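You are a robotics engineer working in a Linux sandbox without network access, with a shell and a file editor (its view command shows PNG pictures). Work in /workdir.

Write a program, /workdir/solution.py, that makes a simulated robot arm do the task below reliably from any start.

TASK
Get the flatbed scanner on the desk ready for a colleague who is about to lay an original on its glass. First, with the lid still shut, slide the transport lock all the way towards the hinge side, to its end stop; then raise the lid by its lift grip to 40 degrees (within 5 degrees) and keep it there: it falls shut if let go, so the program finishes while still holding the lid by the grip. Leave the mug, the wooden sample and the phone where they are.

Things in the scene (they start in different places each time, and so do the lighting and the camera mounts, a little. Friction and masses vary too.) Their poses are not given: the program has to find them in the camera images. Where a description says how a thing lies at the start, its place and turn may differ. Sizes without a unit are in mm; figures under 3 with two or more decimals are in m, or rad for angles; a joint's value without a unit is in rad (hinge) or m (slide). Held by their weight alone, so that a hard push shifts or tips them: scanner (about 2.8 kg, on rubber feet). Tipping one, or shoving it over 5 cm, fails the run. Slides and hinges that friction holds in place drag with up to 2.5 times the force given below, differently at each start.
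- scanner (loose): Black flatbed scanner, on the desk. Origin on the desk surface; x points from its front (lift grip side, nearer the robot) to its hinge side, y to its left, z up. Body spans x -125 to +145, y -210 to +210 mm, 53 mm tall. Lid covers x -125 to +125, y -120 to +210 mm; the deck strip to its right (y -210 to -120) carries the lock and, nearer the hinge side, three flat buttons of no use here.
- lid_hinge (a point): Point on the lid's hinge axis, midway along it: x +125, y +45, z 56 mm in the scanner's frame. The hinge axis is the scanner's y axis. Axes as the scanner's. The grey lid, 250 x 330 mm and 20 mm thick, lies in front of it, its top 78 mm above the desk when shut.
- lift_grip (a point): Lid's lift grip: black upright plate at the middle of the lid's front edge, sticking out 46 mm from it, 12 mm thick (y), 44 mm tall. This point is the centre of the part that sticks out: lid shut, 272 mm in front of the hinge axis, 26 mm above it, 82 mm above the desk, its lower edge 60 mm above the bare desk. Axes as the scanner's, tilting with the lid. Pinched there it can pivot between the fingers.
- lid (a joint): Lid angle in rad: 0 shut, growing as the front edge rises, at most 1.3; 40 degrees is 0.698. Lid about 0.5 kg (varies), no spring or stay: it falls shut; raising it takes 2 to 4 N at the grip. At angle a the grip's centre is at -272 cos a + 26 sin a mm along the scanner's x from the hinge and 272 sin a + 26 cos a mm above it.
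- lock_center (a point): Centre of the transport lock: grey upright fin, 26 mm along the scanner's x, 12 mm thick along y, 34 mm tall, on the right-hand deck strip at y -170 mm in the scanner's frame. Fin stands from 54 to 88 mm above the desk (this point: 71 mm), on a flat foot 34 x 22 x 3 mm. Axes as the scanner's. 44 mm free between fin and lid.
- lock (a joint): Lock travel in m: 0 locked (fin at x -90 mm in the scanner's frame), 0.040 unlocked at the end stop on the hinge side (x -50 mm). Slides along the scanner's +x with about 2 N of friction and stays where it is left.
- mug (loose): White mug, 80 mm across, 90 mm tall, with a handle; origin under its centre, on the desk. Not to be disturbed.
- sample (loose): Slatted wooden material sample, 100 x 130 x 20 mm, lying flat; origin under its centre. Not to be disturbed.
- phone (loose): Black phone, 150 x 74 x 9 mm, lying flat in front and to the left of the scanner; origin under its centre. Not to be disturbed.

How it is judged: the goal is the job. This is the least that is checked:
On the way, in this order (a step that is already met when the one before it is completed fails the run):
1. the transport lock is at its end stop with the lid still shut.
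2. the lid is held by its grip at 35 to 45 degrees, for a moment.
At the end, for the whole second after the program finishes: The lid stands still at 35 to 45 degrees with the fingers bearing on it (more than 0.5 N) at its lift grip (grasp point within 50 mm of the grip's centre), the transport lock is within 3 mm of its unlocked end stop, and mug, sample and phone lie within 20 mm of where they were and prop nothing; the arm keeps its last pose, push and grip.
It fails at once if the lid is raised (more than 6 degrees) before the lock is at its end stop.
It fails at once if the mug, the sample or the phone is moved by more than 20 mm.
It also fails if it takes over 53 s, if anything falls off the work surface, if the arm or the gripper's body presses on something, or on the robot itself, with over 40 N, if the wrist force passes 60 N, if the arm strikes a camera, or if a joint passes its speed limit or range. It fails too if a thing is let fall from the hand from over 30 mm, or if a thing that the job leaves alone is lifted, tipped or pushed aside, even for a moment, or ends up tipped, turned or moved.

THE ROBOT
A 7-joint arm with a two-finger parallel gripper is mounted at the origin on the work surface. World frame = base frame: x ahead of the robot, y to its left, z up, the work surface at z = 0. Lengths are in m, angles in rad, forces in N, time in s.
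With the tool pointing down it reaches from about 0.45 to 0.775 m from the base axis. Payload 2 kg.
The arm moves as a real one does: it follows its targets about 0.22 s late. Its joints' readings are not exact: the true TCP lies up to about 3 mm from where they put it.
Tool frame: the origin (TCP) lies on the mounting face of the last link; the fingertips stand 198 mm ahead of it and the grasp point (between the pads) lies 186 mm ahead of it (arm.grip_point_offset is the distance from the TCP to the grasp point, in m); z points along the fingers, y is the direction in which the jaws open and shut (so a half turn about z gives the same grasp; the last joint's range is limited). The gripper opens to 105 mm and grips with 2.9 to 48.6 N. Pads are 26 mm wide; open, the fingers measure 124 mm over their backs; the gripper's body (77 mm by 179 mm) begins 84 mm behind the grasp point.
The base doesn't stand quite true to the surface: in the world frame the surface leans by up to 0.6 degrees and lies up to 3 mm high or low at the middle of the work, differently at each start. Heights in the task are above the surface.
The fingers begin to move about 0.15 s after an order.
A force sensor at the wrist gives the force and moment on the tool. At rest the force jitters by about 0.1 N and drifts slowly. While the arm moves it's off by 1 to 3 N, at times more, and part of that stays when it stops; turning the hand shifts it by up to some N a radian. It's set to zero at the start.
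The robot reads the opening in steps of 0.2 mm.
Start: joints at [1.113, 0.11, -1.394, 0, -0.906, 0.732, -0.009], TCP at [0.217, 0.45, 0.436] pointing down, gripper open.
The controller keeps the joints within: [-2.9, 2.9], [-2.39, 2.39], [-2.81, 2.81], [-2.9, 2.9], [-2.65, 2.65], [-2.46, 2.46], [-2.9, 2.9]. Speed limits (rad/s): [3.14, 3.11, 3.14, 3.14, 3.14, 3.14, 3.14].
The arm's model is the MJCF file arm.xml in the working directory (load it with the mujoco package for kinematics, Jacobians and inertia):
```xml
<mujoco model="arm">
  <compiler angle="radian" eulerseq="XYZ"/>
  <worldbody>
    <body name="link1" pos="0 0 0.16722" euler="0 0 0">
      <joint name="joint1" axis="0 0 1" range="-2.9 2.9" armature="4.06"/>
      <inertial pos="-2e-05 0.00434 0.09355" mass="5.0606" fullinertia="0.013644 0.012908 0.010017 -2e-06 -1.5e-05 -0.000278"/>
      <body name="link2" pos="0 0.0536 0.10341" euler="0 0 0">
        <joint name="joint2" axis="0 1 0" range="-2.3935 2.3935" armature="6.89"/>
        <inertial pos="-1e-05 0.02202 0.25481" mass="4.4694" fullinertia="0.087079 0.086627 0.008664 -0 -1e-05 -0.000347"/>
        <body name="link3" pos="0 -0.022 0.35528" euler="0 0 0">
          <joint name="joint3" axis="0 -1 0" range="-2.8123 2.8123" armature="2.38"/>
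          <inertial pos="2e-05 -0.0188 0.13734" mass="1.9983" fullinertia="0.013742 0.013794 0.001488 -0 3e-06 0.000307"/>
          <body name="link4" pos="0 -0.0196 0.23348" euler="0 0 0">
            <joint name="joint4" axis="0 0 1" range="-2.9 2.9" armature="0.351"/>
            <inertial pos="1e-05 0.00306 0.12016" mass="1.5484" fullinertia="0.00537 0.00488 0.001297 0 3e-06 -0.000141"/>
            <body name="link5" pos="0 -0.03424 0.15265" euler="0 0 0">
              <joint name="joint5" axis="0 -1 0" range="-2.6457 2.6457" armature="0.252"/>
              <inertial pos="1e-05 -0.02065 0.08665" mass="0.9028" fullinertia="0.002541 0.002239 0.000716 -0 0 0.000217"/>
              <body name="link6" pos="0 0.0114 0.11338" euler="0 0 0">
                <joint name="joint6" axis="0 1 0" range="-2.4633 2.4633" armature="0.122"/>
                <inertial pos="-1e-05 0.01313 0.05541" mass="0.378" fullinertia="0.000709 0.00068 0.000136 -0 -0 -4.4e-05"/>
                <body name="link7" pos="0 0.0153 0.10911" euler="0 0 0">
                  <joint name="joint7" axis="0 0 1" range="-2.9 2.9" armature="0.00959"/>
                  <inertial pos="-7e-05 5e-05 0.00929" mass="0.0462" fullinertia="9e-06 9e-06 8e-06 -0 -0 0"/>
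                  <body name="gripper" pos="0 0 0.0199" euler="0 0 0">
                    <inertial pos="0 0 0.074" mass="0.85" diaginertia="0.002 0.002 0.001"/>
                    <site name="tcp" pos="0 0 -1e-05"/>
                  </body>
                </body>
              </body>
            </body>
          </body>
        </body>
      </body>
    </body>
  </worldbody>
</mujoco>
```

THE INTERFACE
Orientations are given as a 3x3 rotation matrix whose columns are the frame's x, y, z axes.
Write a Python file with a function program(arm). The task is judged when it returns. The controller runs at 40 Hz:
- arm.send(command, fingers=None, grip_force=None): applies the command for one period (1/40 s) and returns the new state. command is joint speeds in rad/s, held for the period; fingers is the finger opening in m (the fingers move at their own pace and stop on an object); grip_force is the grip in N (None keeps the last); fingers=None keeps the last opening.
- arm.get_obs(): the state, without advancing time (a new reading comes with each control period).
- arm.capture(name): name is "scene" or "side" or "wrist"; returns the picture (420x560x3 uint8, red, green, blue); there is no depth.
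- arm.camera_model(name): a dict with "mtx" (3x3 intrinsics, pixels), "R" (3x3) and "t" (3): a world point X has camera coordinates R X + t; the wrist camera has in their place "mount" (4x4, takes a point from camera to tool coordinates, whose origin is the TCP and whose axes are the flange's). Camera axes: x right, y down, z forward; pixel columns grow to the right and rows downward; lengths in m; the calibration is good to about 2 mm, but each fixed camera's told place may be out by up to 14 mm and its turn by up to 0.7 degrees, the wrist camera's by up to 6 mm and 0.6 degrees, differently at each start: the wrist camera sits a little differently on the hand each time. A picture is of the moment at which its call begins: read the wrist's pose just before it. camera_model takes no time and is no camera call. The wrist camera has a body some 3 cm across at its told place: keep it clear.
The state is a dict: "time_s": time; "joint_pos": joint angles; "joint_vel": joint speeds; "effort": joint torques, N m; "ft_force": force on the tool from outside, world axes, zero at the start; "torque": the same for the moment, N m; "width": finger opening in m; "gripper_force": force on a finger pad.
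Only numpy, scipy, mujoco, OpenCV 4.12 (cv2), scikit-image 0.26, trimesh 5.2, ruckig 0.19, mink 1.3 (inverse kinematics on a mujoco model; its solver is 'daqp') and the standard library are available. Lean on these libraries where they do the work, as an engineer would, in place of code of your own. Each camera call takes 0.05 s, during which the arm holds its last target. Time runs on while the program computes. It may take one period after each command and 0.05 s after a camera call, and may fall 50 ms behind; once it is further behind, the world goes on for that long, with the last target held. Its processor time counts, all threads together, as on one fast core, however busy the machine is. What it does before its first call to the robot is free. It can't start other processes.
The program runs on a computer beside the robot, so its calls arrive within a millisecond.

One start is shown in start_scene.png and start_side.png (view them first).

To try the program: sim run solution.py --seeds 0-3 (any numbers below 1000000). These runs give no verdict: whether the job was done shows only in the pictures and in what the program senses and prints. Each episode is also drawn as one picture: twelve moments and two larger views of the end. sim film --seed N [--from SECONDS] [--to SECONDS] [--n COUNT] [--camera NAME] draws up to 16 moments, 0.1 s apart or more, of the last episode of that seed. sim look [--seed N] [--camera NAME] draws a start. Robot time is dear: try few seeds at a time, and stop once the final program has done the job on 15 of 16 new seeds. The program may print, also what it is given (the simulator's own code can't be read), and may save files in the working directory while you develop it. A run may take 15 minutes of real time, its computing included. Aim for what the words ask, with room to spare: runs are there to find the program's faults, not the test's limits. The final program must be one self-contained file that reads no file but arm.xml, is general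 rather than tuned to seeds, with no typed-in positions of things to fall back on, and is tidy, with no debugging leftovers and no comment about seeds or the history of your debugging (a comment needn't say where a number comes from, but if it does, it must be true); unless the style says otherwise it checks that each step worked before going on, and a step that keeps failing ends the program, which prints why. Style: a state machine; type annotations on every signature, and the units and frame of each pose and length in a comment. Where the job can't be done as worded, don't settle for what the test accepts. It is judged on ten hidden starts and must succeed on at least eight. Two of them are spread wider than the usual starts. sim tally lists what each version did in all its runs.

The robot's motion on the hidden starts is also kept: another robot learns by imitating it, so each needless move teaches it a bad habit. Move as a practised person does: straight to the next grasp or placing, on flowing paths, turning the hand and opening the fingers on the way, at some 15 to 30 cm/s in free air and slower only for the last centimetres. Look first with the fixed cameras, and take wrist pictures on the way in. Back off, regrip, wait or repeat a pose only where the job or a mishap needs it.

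```bash
cd /workdir; ls -la; cat arm.xml | head -5; sim --help; nproc; python -V
```

View /workdir/start_scene.png

View /workdir/start_side.png

```text
total 624
drwxr-xr-x  3 agent agent   4096 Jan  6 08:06 .
drwxr-xr-x 23 root  root    4096 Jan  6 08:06 ..
-rw-r--r--  1 agent agent   2398 Jan  1  1970 arm.xml
drwxr-xr-x  2 agent agent   4096 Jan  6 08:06 pics
-rw-r--r--  1 agent agent 320083 Jan  1  1970 start_scene.png
-rw-r--r--  1 agent agent 295919 Jan  1  1970 start_side.png
<mujoco model="arm">
  <compiler angle="radian" eulerseq="XYZ"/>
  <worldbody>
    <body name="link1" pos="0 0 0.16722" euler="0 0 0">
      <joint name="joint1" axis="0 0 1" range="-2.9 2.9" armature="4.06"/>
usage: sim [-h] {run,look,film,tally} ...

positional arguments:
  {run,look,film,tally}

options:
  -h, --help            show this help message and exit
4
Python 3.13.15
```

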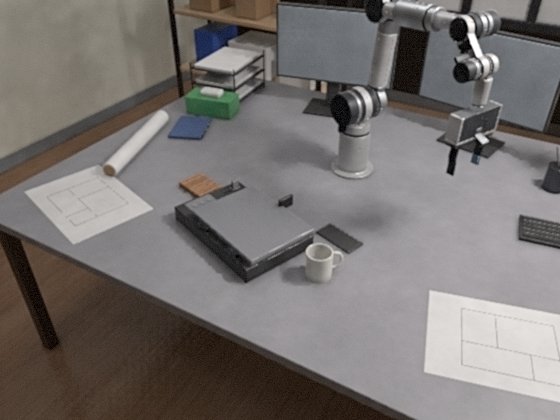

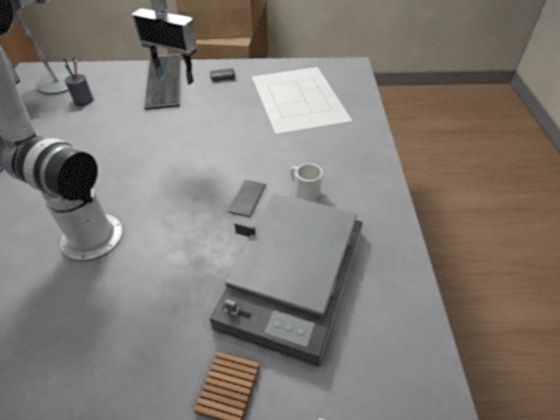

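```bash
cd /workdir; sim run -h; sim look -h; sim film -h; sim tally -h; ls pics; sim look --seed 1; sim look --seed 1 --camera wrist; ls pics
```

```text
usage: sim run [-h] [--seeds SEEDS] [--film] program

positional arguments:
  program

options:
  -h, --help     show this help message and exit
  --seeds SEEDS
  --film
usage: sim look [-h] [--seed SEED] [--camera CAMERA]

options:
  -h, --help       show this help message and exit
  --seed SEED
  --camera CAMERA
usage: sim film [-h] [--seed SEED] [--from START] [--to STOP] [--n N]
                [--camera CAMERA]

options:
  -h, --help       show this help message and exit
  --seed SEED
  --from START
  --to STOP
  --n N
  --camera CAMERA
usage: sim tally [-h] [program]

positional arguments:
  program

options:
  -h, --help  show this help message and exit
picture: /workdir/pics/look_1.png
picture: /workdir/pics/look_2.png
look_1.png
look_2.png
```

```bash
cd /workdir; mkdir -p dev data; cat > dev/grab.py <<'E'
import numpy as np, pickle, time, os, glob
def program(arm):
    d={'obs':arm.get_obs()}
    for n in ('scene','side','wrist'):
        d[n]=arm.capture(n); d[n+'_m']=arm.camera_model(n)
    k=len(glob.glob('/workdir/data/g*.pkl'))
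    pickle.dump(d,open(f'/workdir/data/g{time.time_ns()}.pkl','wb'))
    print(k,d['obs'],d['scene_m'],d['side_m'],d['wrist_m'],arm.grip_point_offset, [a for a in dir(arm) if a[0]!='_'])
E
time sim run dev/grab.py --seeds 0-1; ls data pics
```

View /workdir/pics/look_1.png

View /workdir/pics/look_2.png

```text
seed 0: ran (1.45 s)
  peaks (forces smoothed over 0.04 s; joint_speed as a share of its limit): {'wrist_N': 0.02, 'joint_speed': 0.0}
  printed:
    1 {'time_s': 0.0, 'joint_pos': array([ 1.11307799e+00,  1.10653316e-01, -1.39451356e+00,  8.61076959e-05,
           -9.06098622e-01,  7.31636827e-01, -8.85577757e-03]), 'joint_vel': array([-5.55368842e-04, -2.80592972e-04, -6.17690893e-04, -5.05514525e-05,
           -1.14081980e-04,  5.21151453e-04,  1.52376487e-04]), 'effort': array([-4.78588197e-02, -2.11942413e+01,  1.75863607e+01, -5.57768073e-01,
            1.43642696e+00,  9.32257136e-03,  4.02365589e-03]), 'ft_force': array([0., 0., 0.]), 'torque': array([-0.00378365, -0.00244741, -0.00569121]), 'gripper_force': 0.0, 'width': 0.10524700000000001} {'mtx': array([[507.8557038 ,   0.        , 284.84954211],
           [  0.        , 507.8557038 , 214.8131335 ],
           [  0.        ,   0.        ,   1.        ]]), 'R': array([[-0.49185772,  0.87046842,  0.01899249],
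           [ 0.52196041,  0.31225227, -0.79376057],
           [-0.69687396, -0.38050394, -0.60793374]]), 't': array([ 0.24881369, -0.20957413,  2.03434362])} {'mtx': array([[421.98919693,   0.        , 280.84812922],
           [  0.        , 421.98919693, 211.45986738],
           [  0.        ,   0.        ,   1.        ]]), 'R': array([[ 9.99617017e-01,  2.76733132e-02, -8.11381858e-05],
           [ 2.01222500e-02, -7.28863630e-01, -6.84363137e-01],
           [-1.89977341e-02,  6.84099405e-01, -7.29141337e-01]]), 't': array([-0.53622962,  0.03250322,  1.21159703])} {'mtx': array([[440.28138076,   0.        , 273.75023122],
           [  0.        , 440.28138076, 207.28644077],
           [  0.        ,   0.        ,   1.        ]]), 'mount': array([[-5.69876846e-04,  9.72876853e-01,  2.31322943e-01,
            -6.75567477e-02],
           [-9.99999730e-01, -6.61576223e-04,  3.18842134e-04,
             9.11637626e-03],
           [ 4.63231891e-04, -2.31322699e-01,  9.72876968e-01,
             1.94462552e-02],
           [ 0.00000000e+00,  0.00000000e+00,  0.00000000e+00,
             1.00000000e+00]])} 0.1862 ['MotionError', 'camera_model', 'capture', 'get_obs', 'grip_point_offset', 'send']
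seed 1: ran (1.45 s)
  peaks (forces smoothed over 0.04 s; joint_speed as a share of its limit): {'wrist_N': 0.01, 'joint_speed': 0.0}
  printed:
    0 {'time_s': 0.0, 'joint_pos': array([ 1.11311049e+00,  1.10665286e-01, -1.39455301e+00,  6.02931579e-05,
           -9.06094991e-01,  7.31716249e-01, -8.91179077e-03]), 'joint_vel': array([-6.58519224e-04, -5.05625302e-05,  6.86372396e-04,  6.59424484e-04,
            4.78345620e-04,  9.93682444e-05,  9.72375787e-05]), 'effort': array([-1.78184914e-01, -3.02847421e+01,  1.76091378e+01, -5.68833343e-01,
            1.47234729e+00, -4.36939883e-03,  4.05370826e-03]), 'ft_force': array([0., 0., 0.]), 'torque': array([ 0.00561615, -0.01284949,  0.00380165]), 'gripper_force': 0.0, 'width': 0.10524700000000001} {'mtx': array([[507.8557038 ,   0.        , 284.84954211],
           [  0.        , 507.8557038 , 214.8131335 ],
           [  0.        ,   0.        ,   1.        ]]), 'R': array([[-0.47836925,  0.87806059,  0.01313234],
           [ 0.51782062,  0.29412454, -0.80333838],
           [-0.70924232, -0.37749218, -0.59537802]]), 't': array([ 0.24685366, -0.23467353,  2.00814095])} {'mtx': array([[421.98919693,   0.        , 280.84812922],
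           [  0.        , 421.98919693, 211.45986738],
           [  0.        ,   0.        ,   1.        ]]), 'R': array([[ 0.99952681, -0.00147882, -0.03072412],
           [-0.02163035, -0.74395711, -0.66787719],
           [-0.02186976,  0.66822573, -0.74363706]]), 't': array([-0.53818701,  0.0547235 ,  1.21393579])} {'mtx': array([[440.28138076,   0.        , 273.75023122],
           [  0.        , 440.28138076, 207.28644077],
           [  0.        ,   0.        ,   1.        ]]), 'mount': array([[-5.69876846e-04,  9.72876853e-01,  2.31322943e-01,
            -6.75563461e-02],
           [-9.99999730e-01, -6.61576223e-04,  3.18842134e-04,
             9.11291576e-03],
           [ 4.63231891e-04, -2.31322699e-01,  9.72876968e-01,
             1.94436767e-02],
           [ 0.00000000e+00,  0.00000000e+00,  0.00000000e+00,
             1.00000000e+00]])} 0.1862 ['MotionError', 'camera_model', 'capture', 'get_obs', 'grip_point_offset', 'send']
2 run
data:
g1799222829921005196.pkl
g1799222830796438997.pkl

pics:
look_1.png
look_2.png

real	0m3.890s
user	0m0.038s
sys	0m0.026s
```

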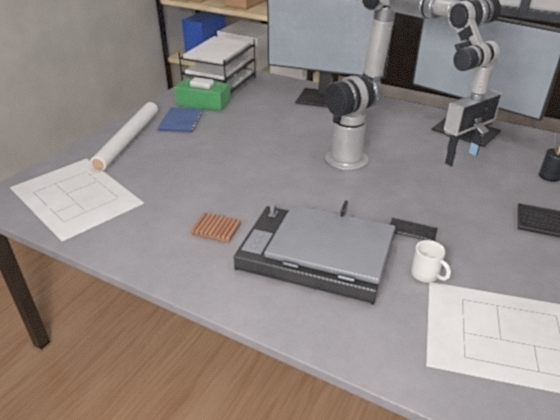

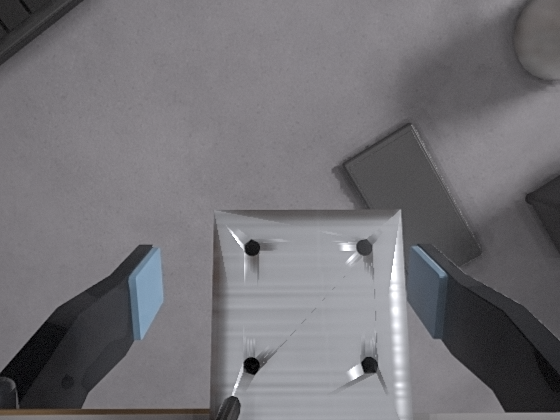

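```bash
cd /workdir; sed -i '/print(k/d' dev/grab.py; sim run dev/grab.py --seeds 2-19 | tail -1; cat > dev/mont.py <<'E'
import pickle,glob,cv2,numpy as np
fs=sorted(glob.glob('data/g*.pkl'))
D=[pickle.load(open(f,'rb')) for f in fs]
for n,(x0,x1,y0,y1) in dict(scene=(130,490,130,370),side=(130,490,150,420)).items():
    ims=[d[n][y0:y1,x0:x1,::-1] for d in D]
    cv2.imwrite(f'pics/m_{n}.png',np.vstack([np.hstack(ims[i:i+5]) for i in range(0,20,5)]))
d=D[0]
cv2.imwrite('pics/z.png',np.vstack([cv2.resize(d['scene'][150:310,150:430,::-1],None,fx=4,fy=4,interpolation=cv2.INTER_CUBIC),cv2.resize(d['side'][180:400,160:440,::-1],None,fx=4,fy=4,interpolation=cv2.INTER_CUBIC)]))
E
python dev/mont.py
```

View /workdir/pics/m_scene.png

View /workdir/pics/m_side.png

View /workdir/pics/z.png

```text
18 run
```

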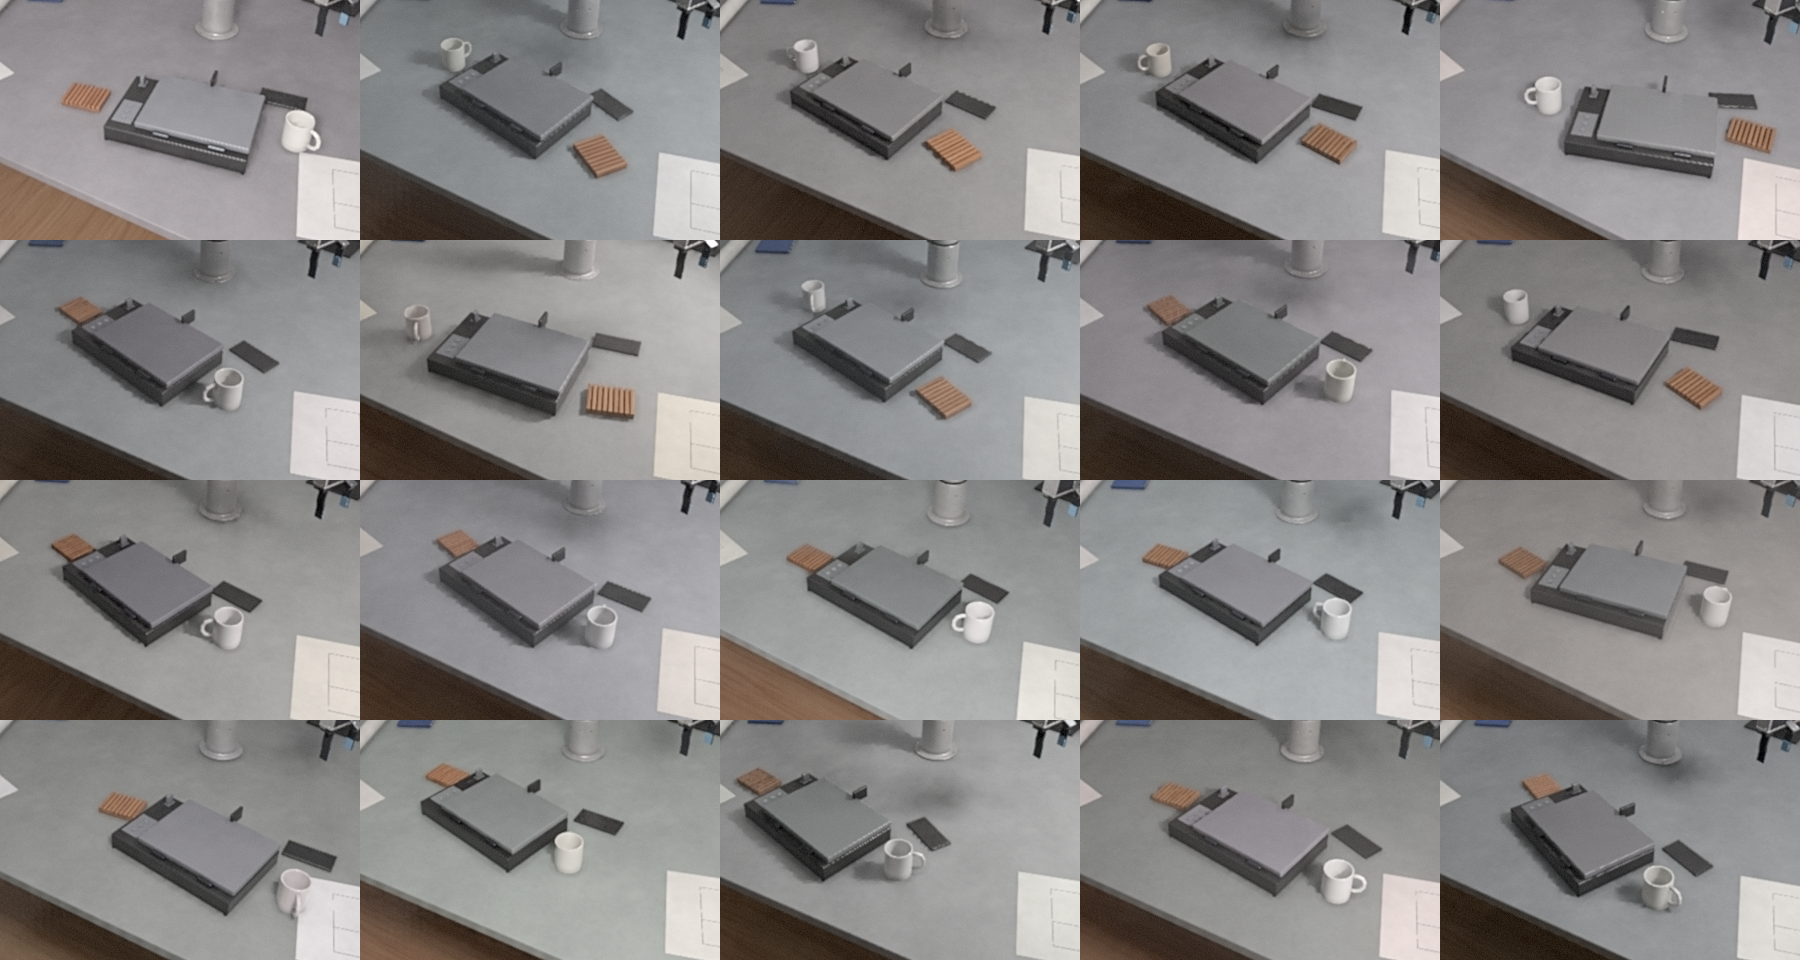

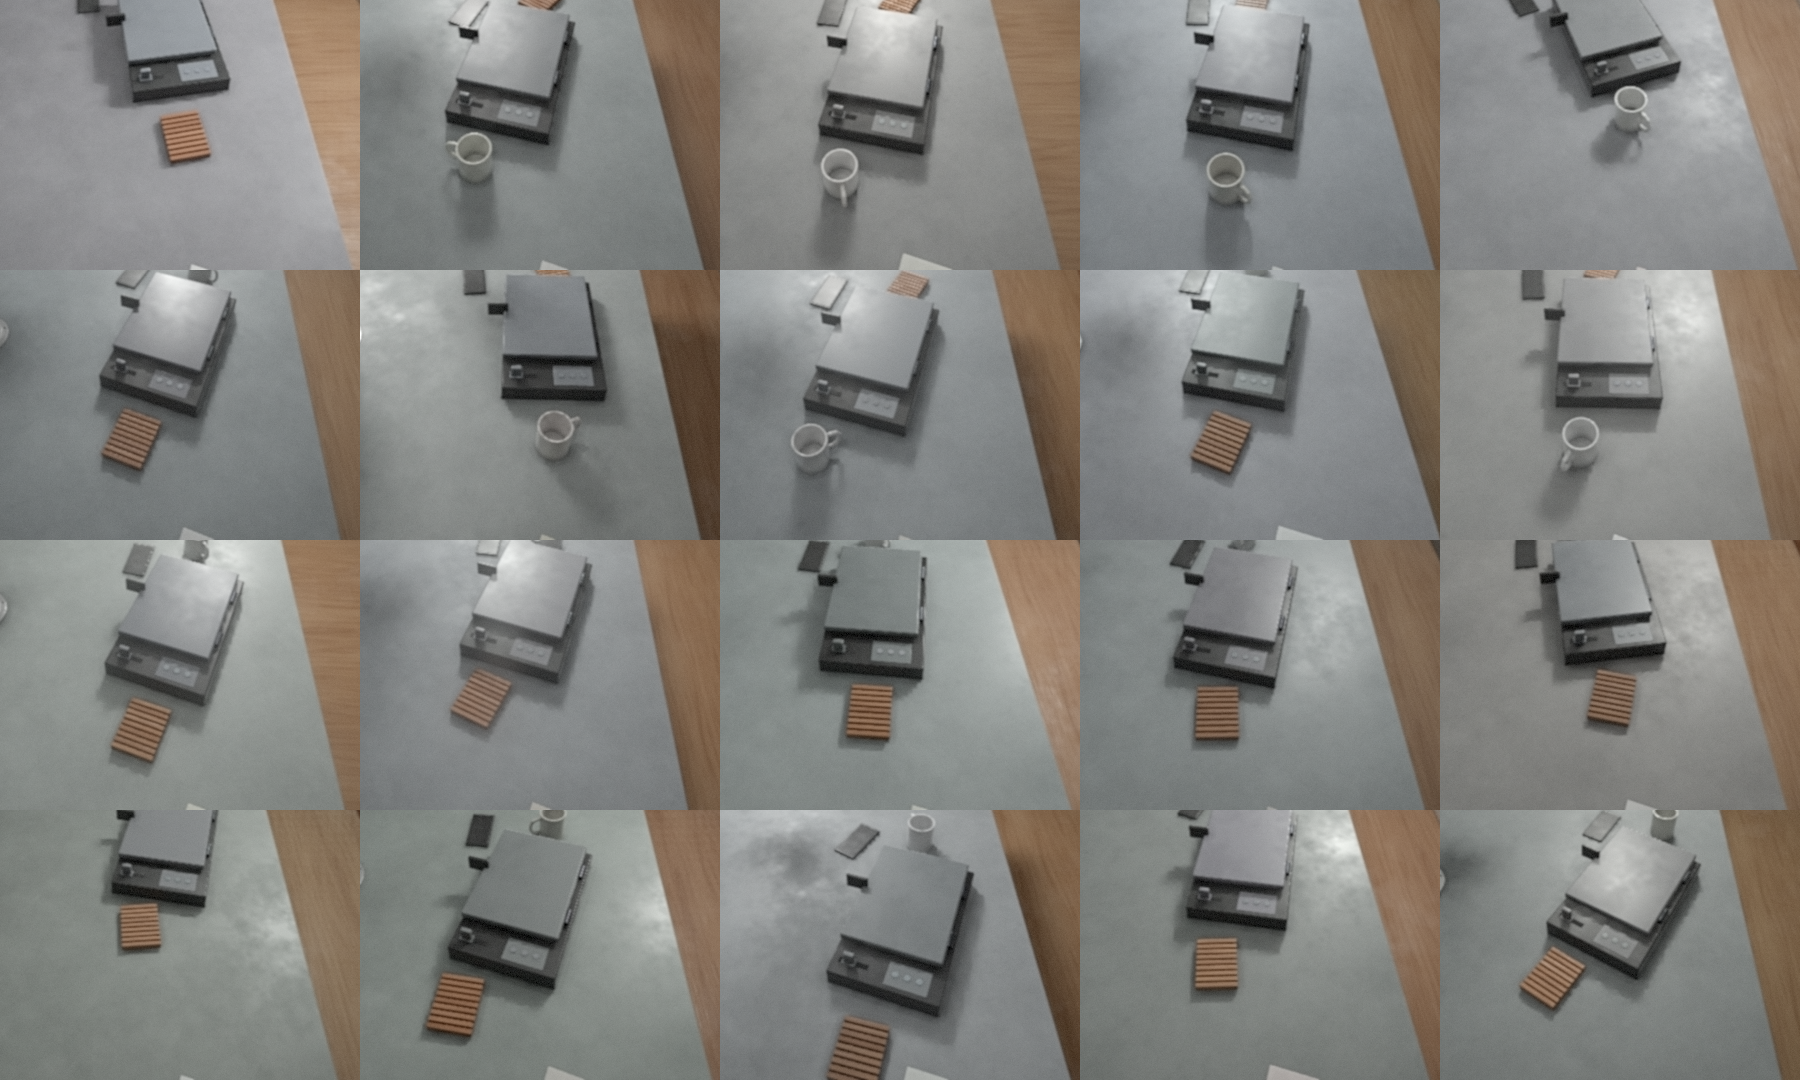

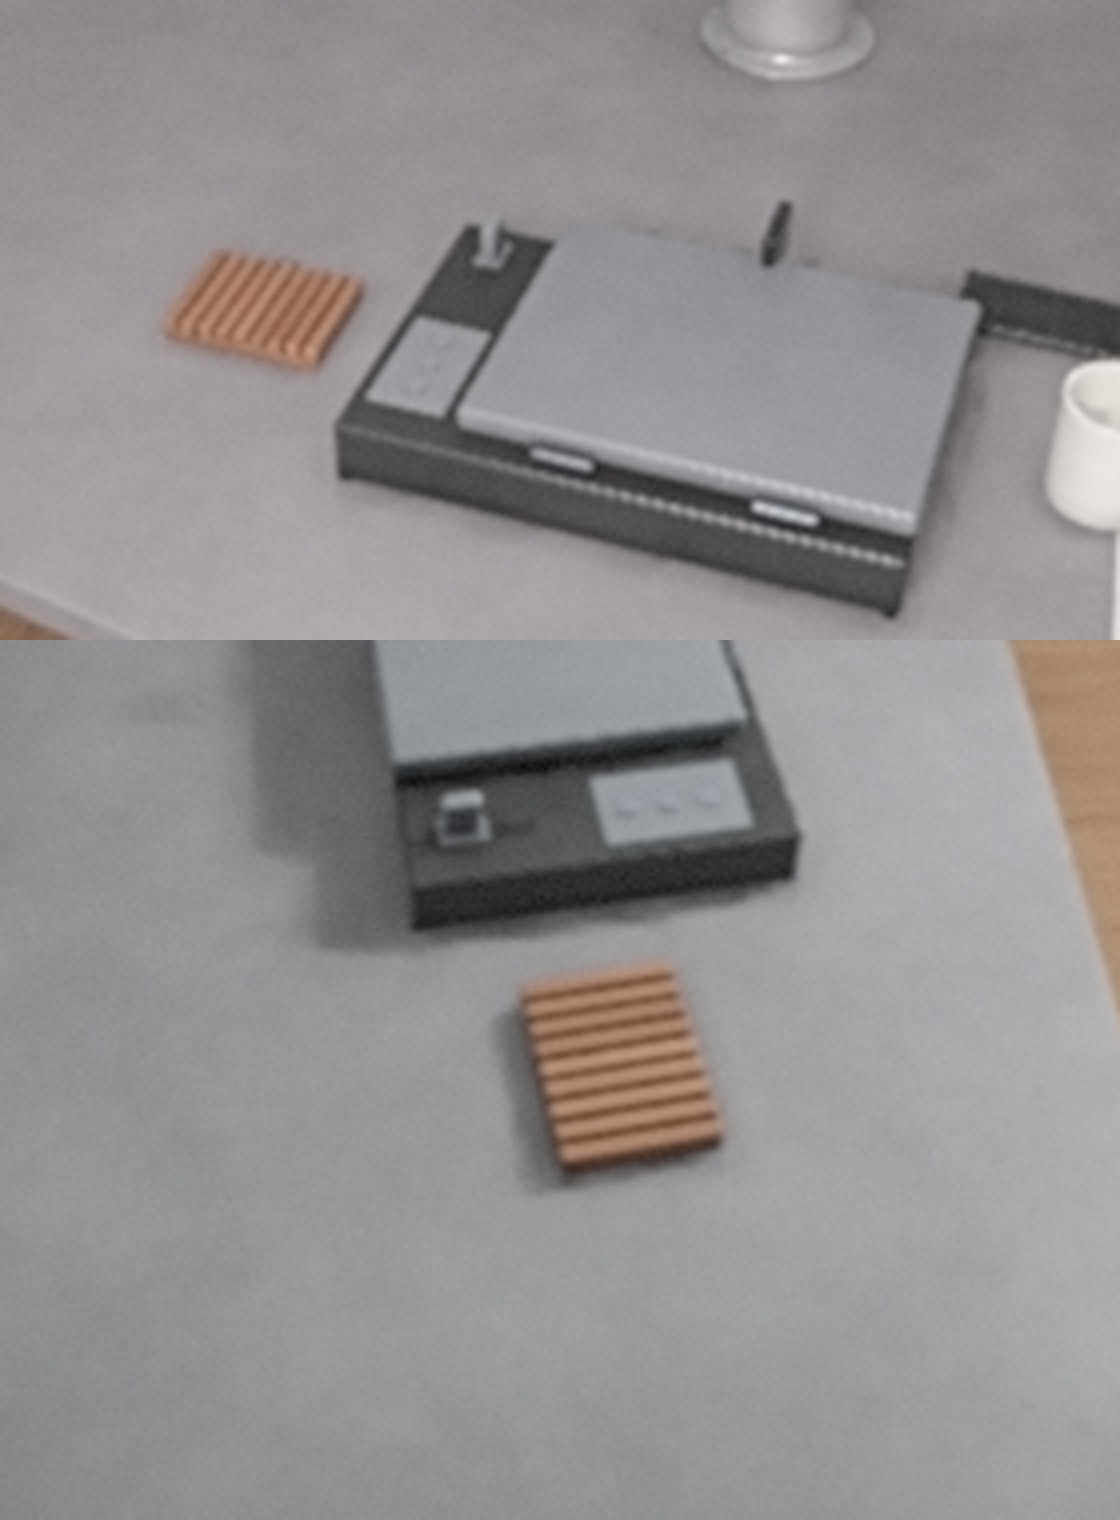

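```bash
cd /workdir; cat > dev/k.py <<'E'
import mujoco,numpy as np,pickle,glob,cv2
np.set_printoptions(precision=4,suppress=True,linewidth=150)
m=mujoco.MjModel.from_xml_path('arm.xml');d=mujoco.MjData(m)
d.qpos[:]=[1.113, 0.11, -1.394, 0, -0.906, 0.732, -0.009];mujoco.mj_forward(m,d)
print(d.site_xpos,d.site_xmat.reshape(3,3),d.xpos)
D=[pickle.load(open(f,'rb')) for f in sorted(glob.glob('data/g*.pkl'))]
for x in D[:8]:
    print([ -x[n+'_m']['R'].T@x[n+'_m']['t'] for n in('scene','side')],x['wrist_m']['mount'][:3,3],x['wrist_m']['mtx'][:2,2])
ims=[x['wrist'][:,:,::-1] for x in D]
cv2.imwrite('pics/m_w.png',np.vstack([np.hstack(ims[i:i+3]) for i in range(0,9,3)]))
cv2.imwrite('pics/z.png',np.vstack([np.hstack([cv2.resize(i[220:370,a:a+100],None,fx=4,fy=4,interpolation=cv2.INTER_CUBIC) for i in ims[j:j+2] for a in (100,380)]) for j in (0,2)]))
E
python dev/k.py
```

View /workdir/pics/m_w.png

View /workdir/pics/z.png

```text
[[0.217  0.4505 0.4362]] [[-0.4339 -0.901  -0.0002]
 [-0.901   0.4339 -0.0004]
 [ 0.0004  0.     -1.    ]] [[ 0.      0.      0.    ]
 [ 0.      0.      0.1672]
 [-0.0481  0.0237  0.2706]
 [-0.0111  0.049   0.6238]
 [ 0.1094  0.2493  0.6393]
 [ 0.2075  0.3708  0.6495]
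 [ 0.2307  0.4437  0.5652]
 [ 0.217   0.4505  0.4561]
 [ 0.217   0.4505  0.4362]]
[array([1.6639, 0.6103, 1.0038]), array([ 0.5657, -0.7713,  0.9227])] [-0.0676  0.0091  0.0194] [273.7502 207.2864]
[array([1.6495, 0.6229, 1.0657]), array([ 0.5584, -0.7903,  0.9056])] [-0.0676  0.0091  0.0194] [273.7502 207.2864]
[array([1.6642, 0.6342, 1.0434]), array([ 0.5549, -0.7695,  0.94  ])] [-0.0676  0.0091  0.0194] [273.7502 207.2864]
[array([1.6575, 0.6248, 1.0501]), array([ 0.5286, -0.7564,  0.9073])] [-0.0676  0.0091  0.0194] [273.7502 207.2864]
[array([1.6596, 0.6127, 1.0465]), array([ 0.5368, -0.7838,  0.925 ])] [-0.0676  0.0091  0.0194] [273.7502 207.2864]
[array([1.6707, 0.6523, 1.041 ]), array([ 0.5788, -0.8   ,  0.9416])] [-0.0676  0.0091  0.0194] [273.7502 207.2864]
[array([1.6603, 0.628 , 1.0466]), array([ 0.5617, -0.7788,  0.9278])] [-0.0676  0.0091  0.0194] [273.7502 207.2864]
[array([1.6907, 0.6337, 1.0102]), array([ 0.5739, -0.7873,  0.9518])] [-0.0676  0.0091  0.0194] [273.7502 207.2864]
```

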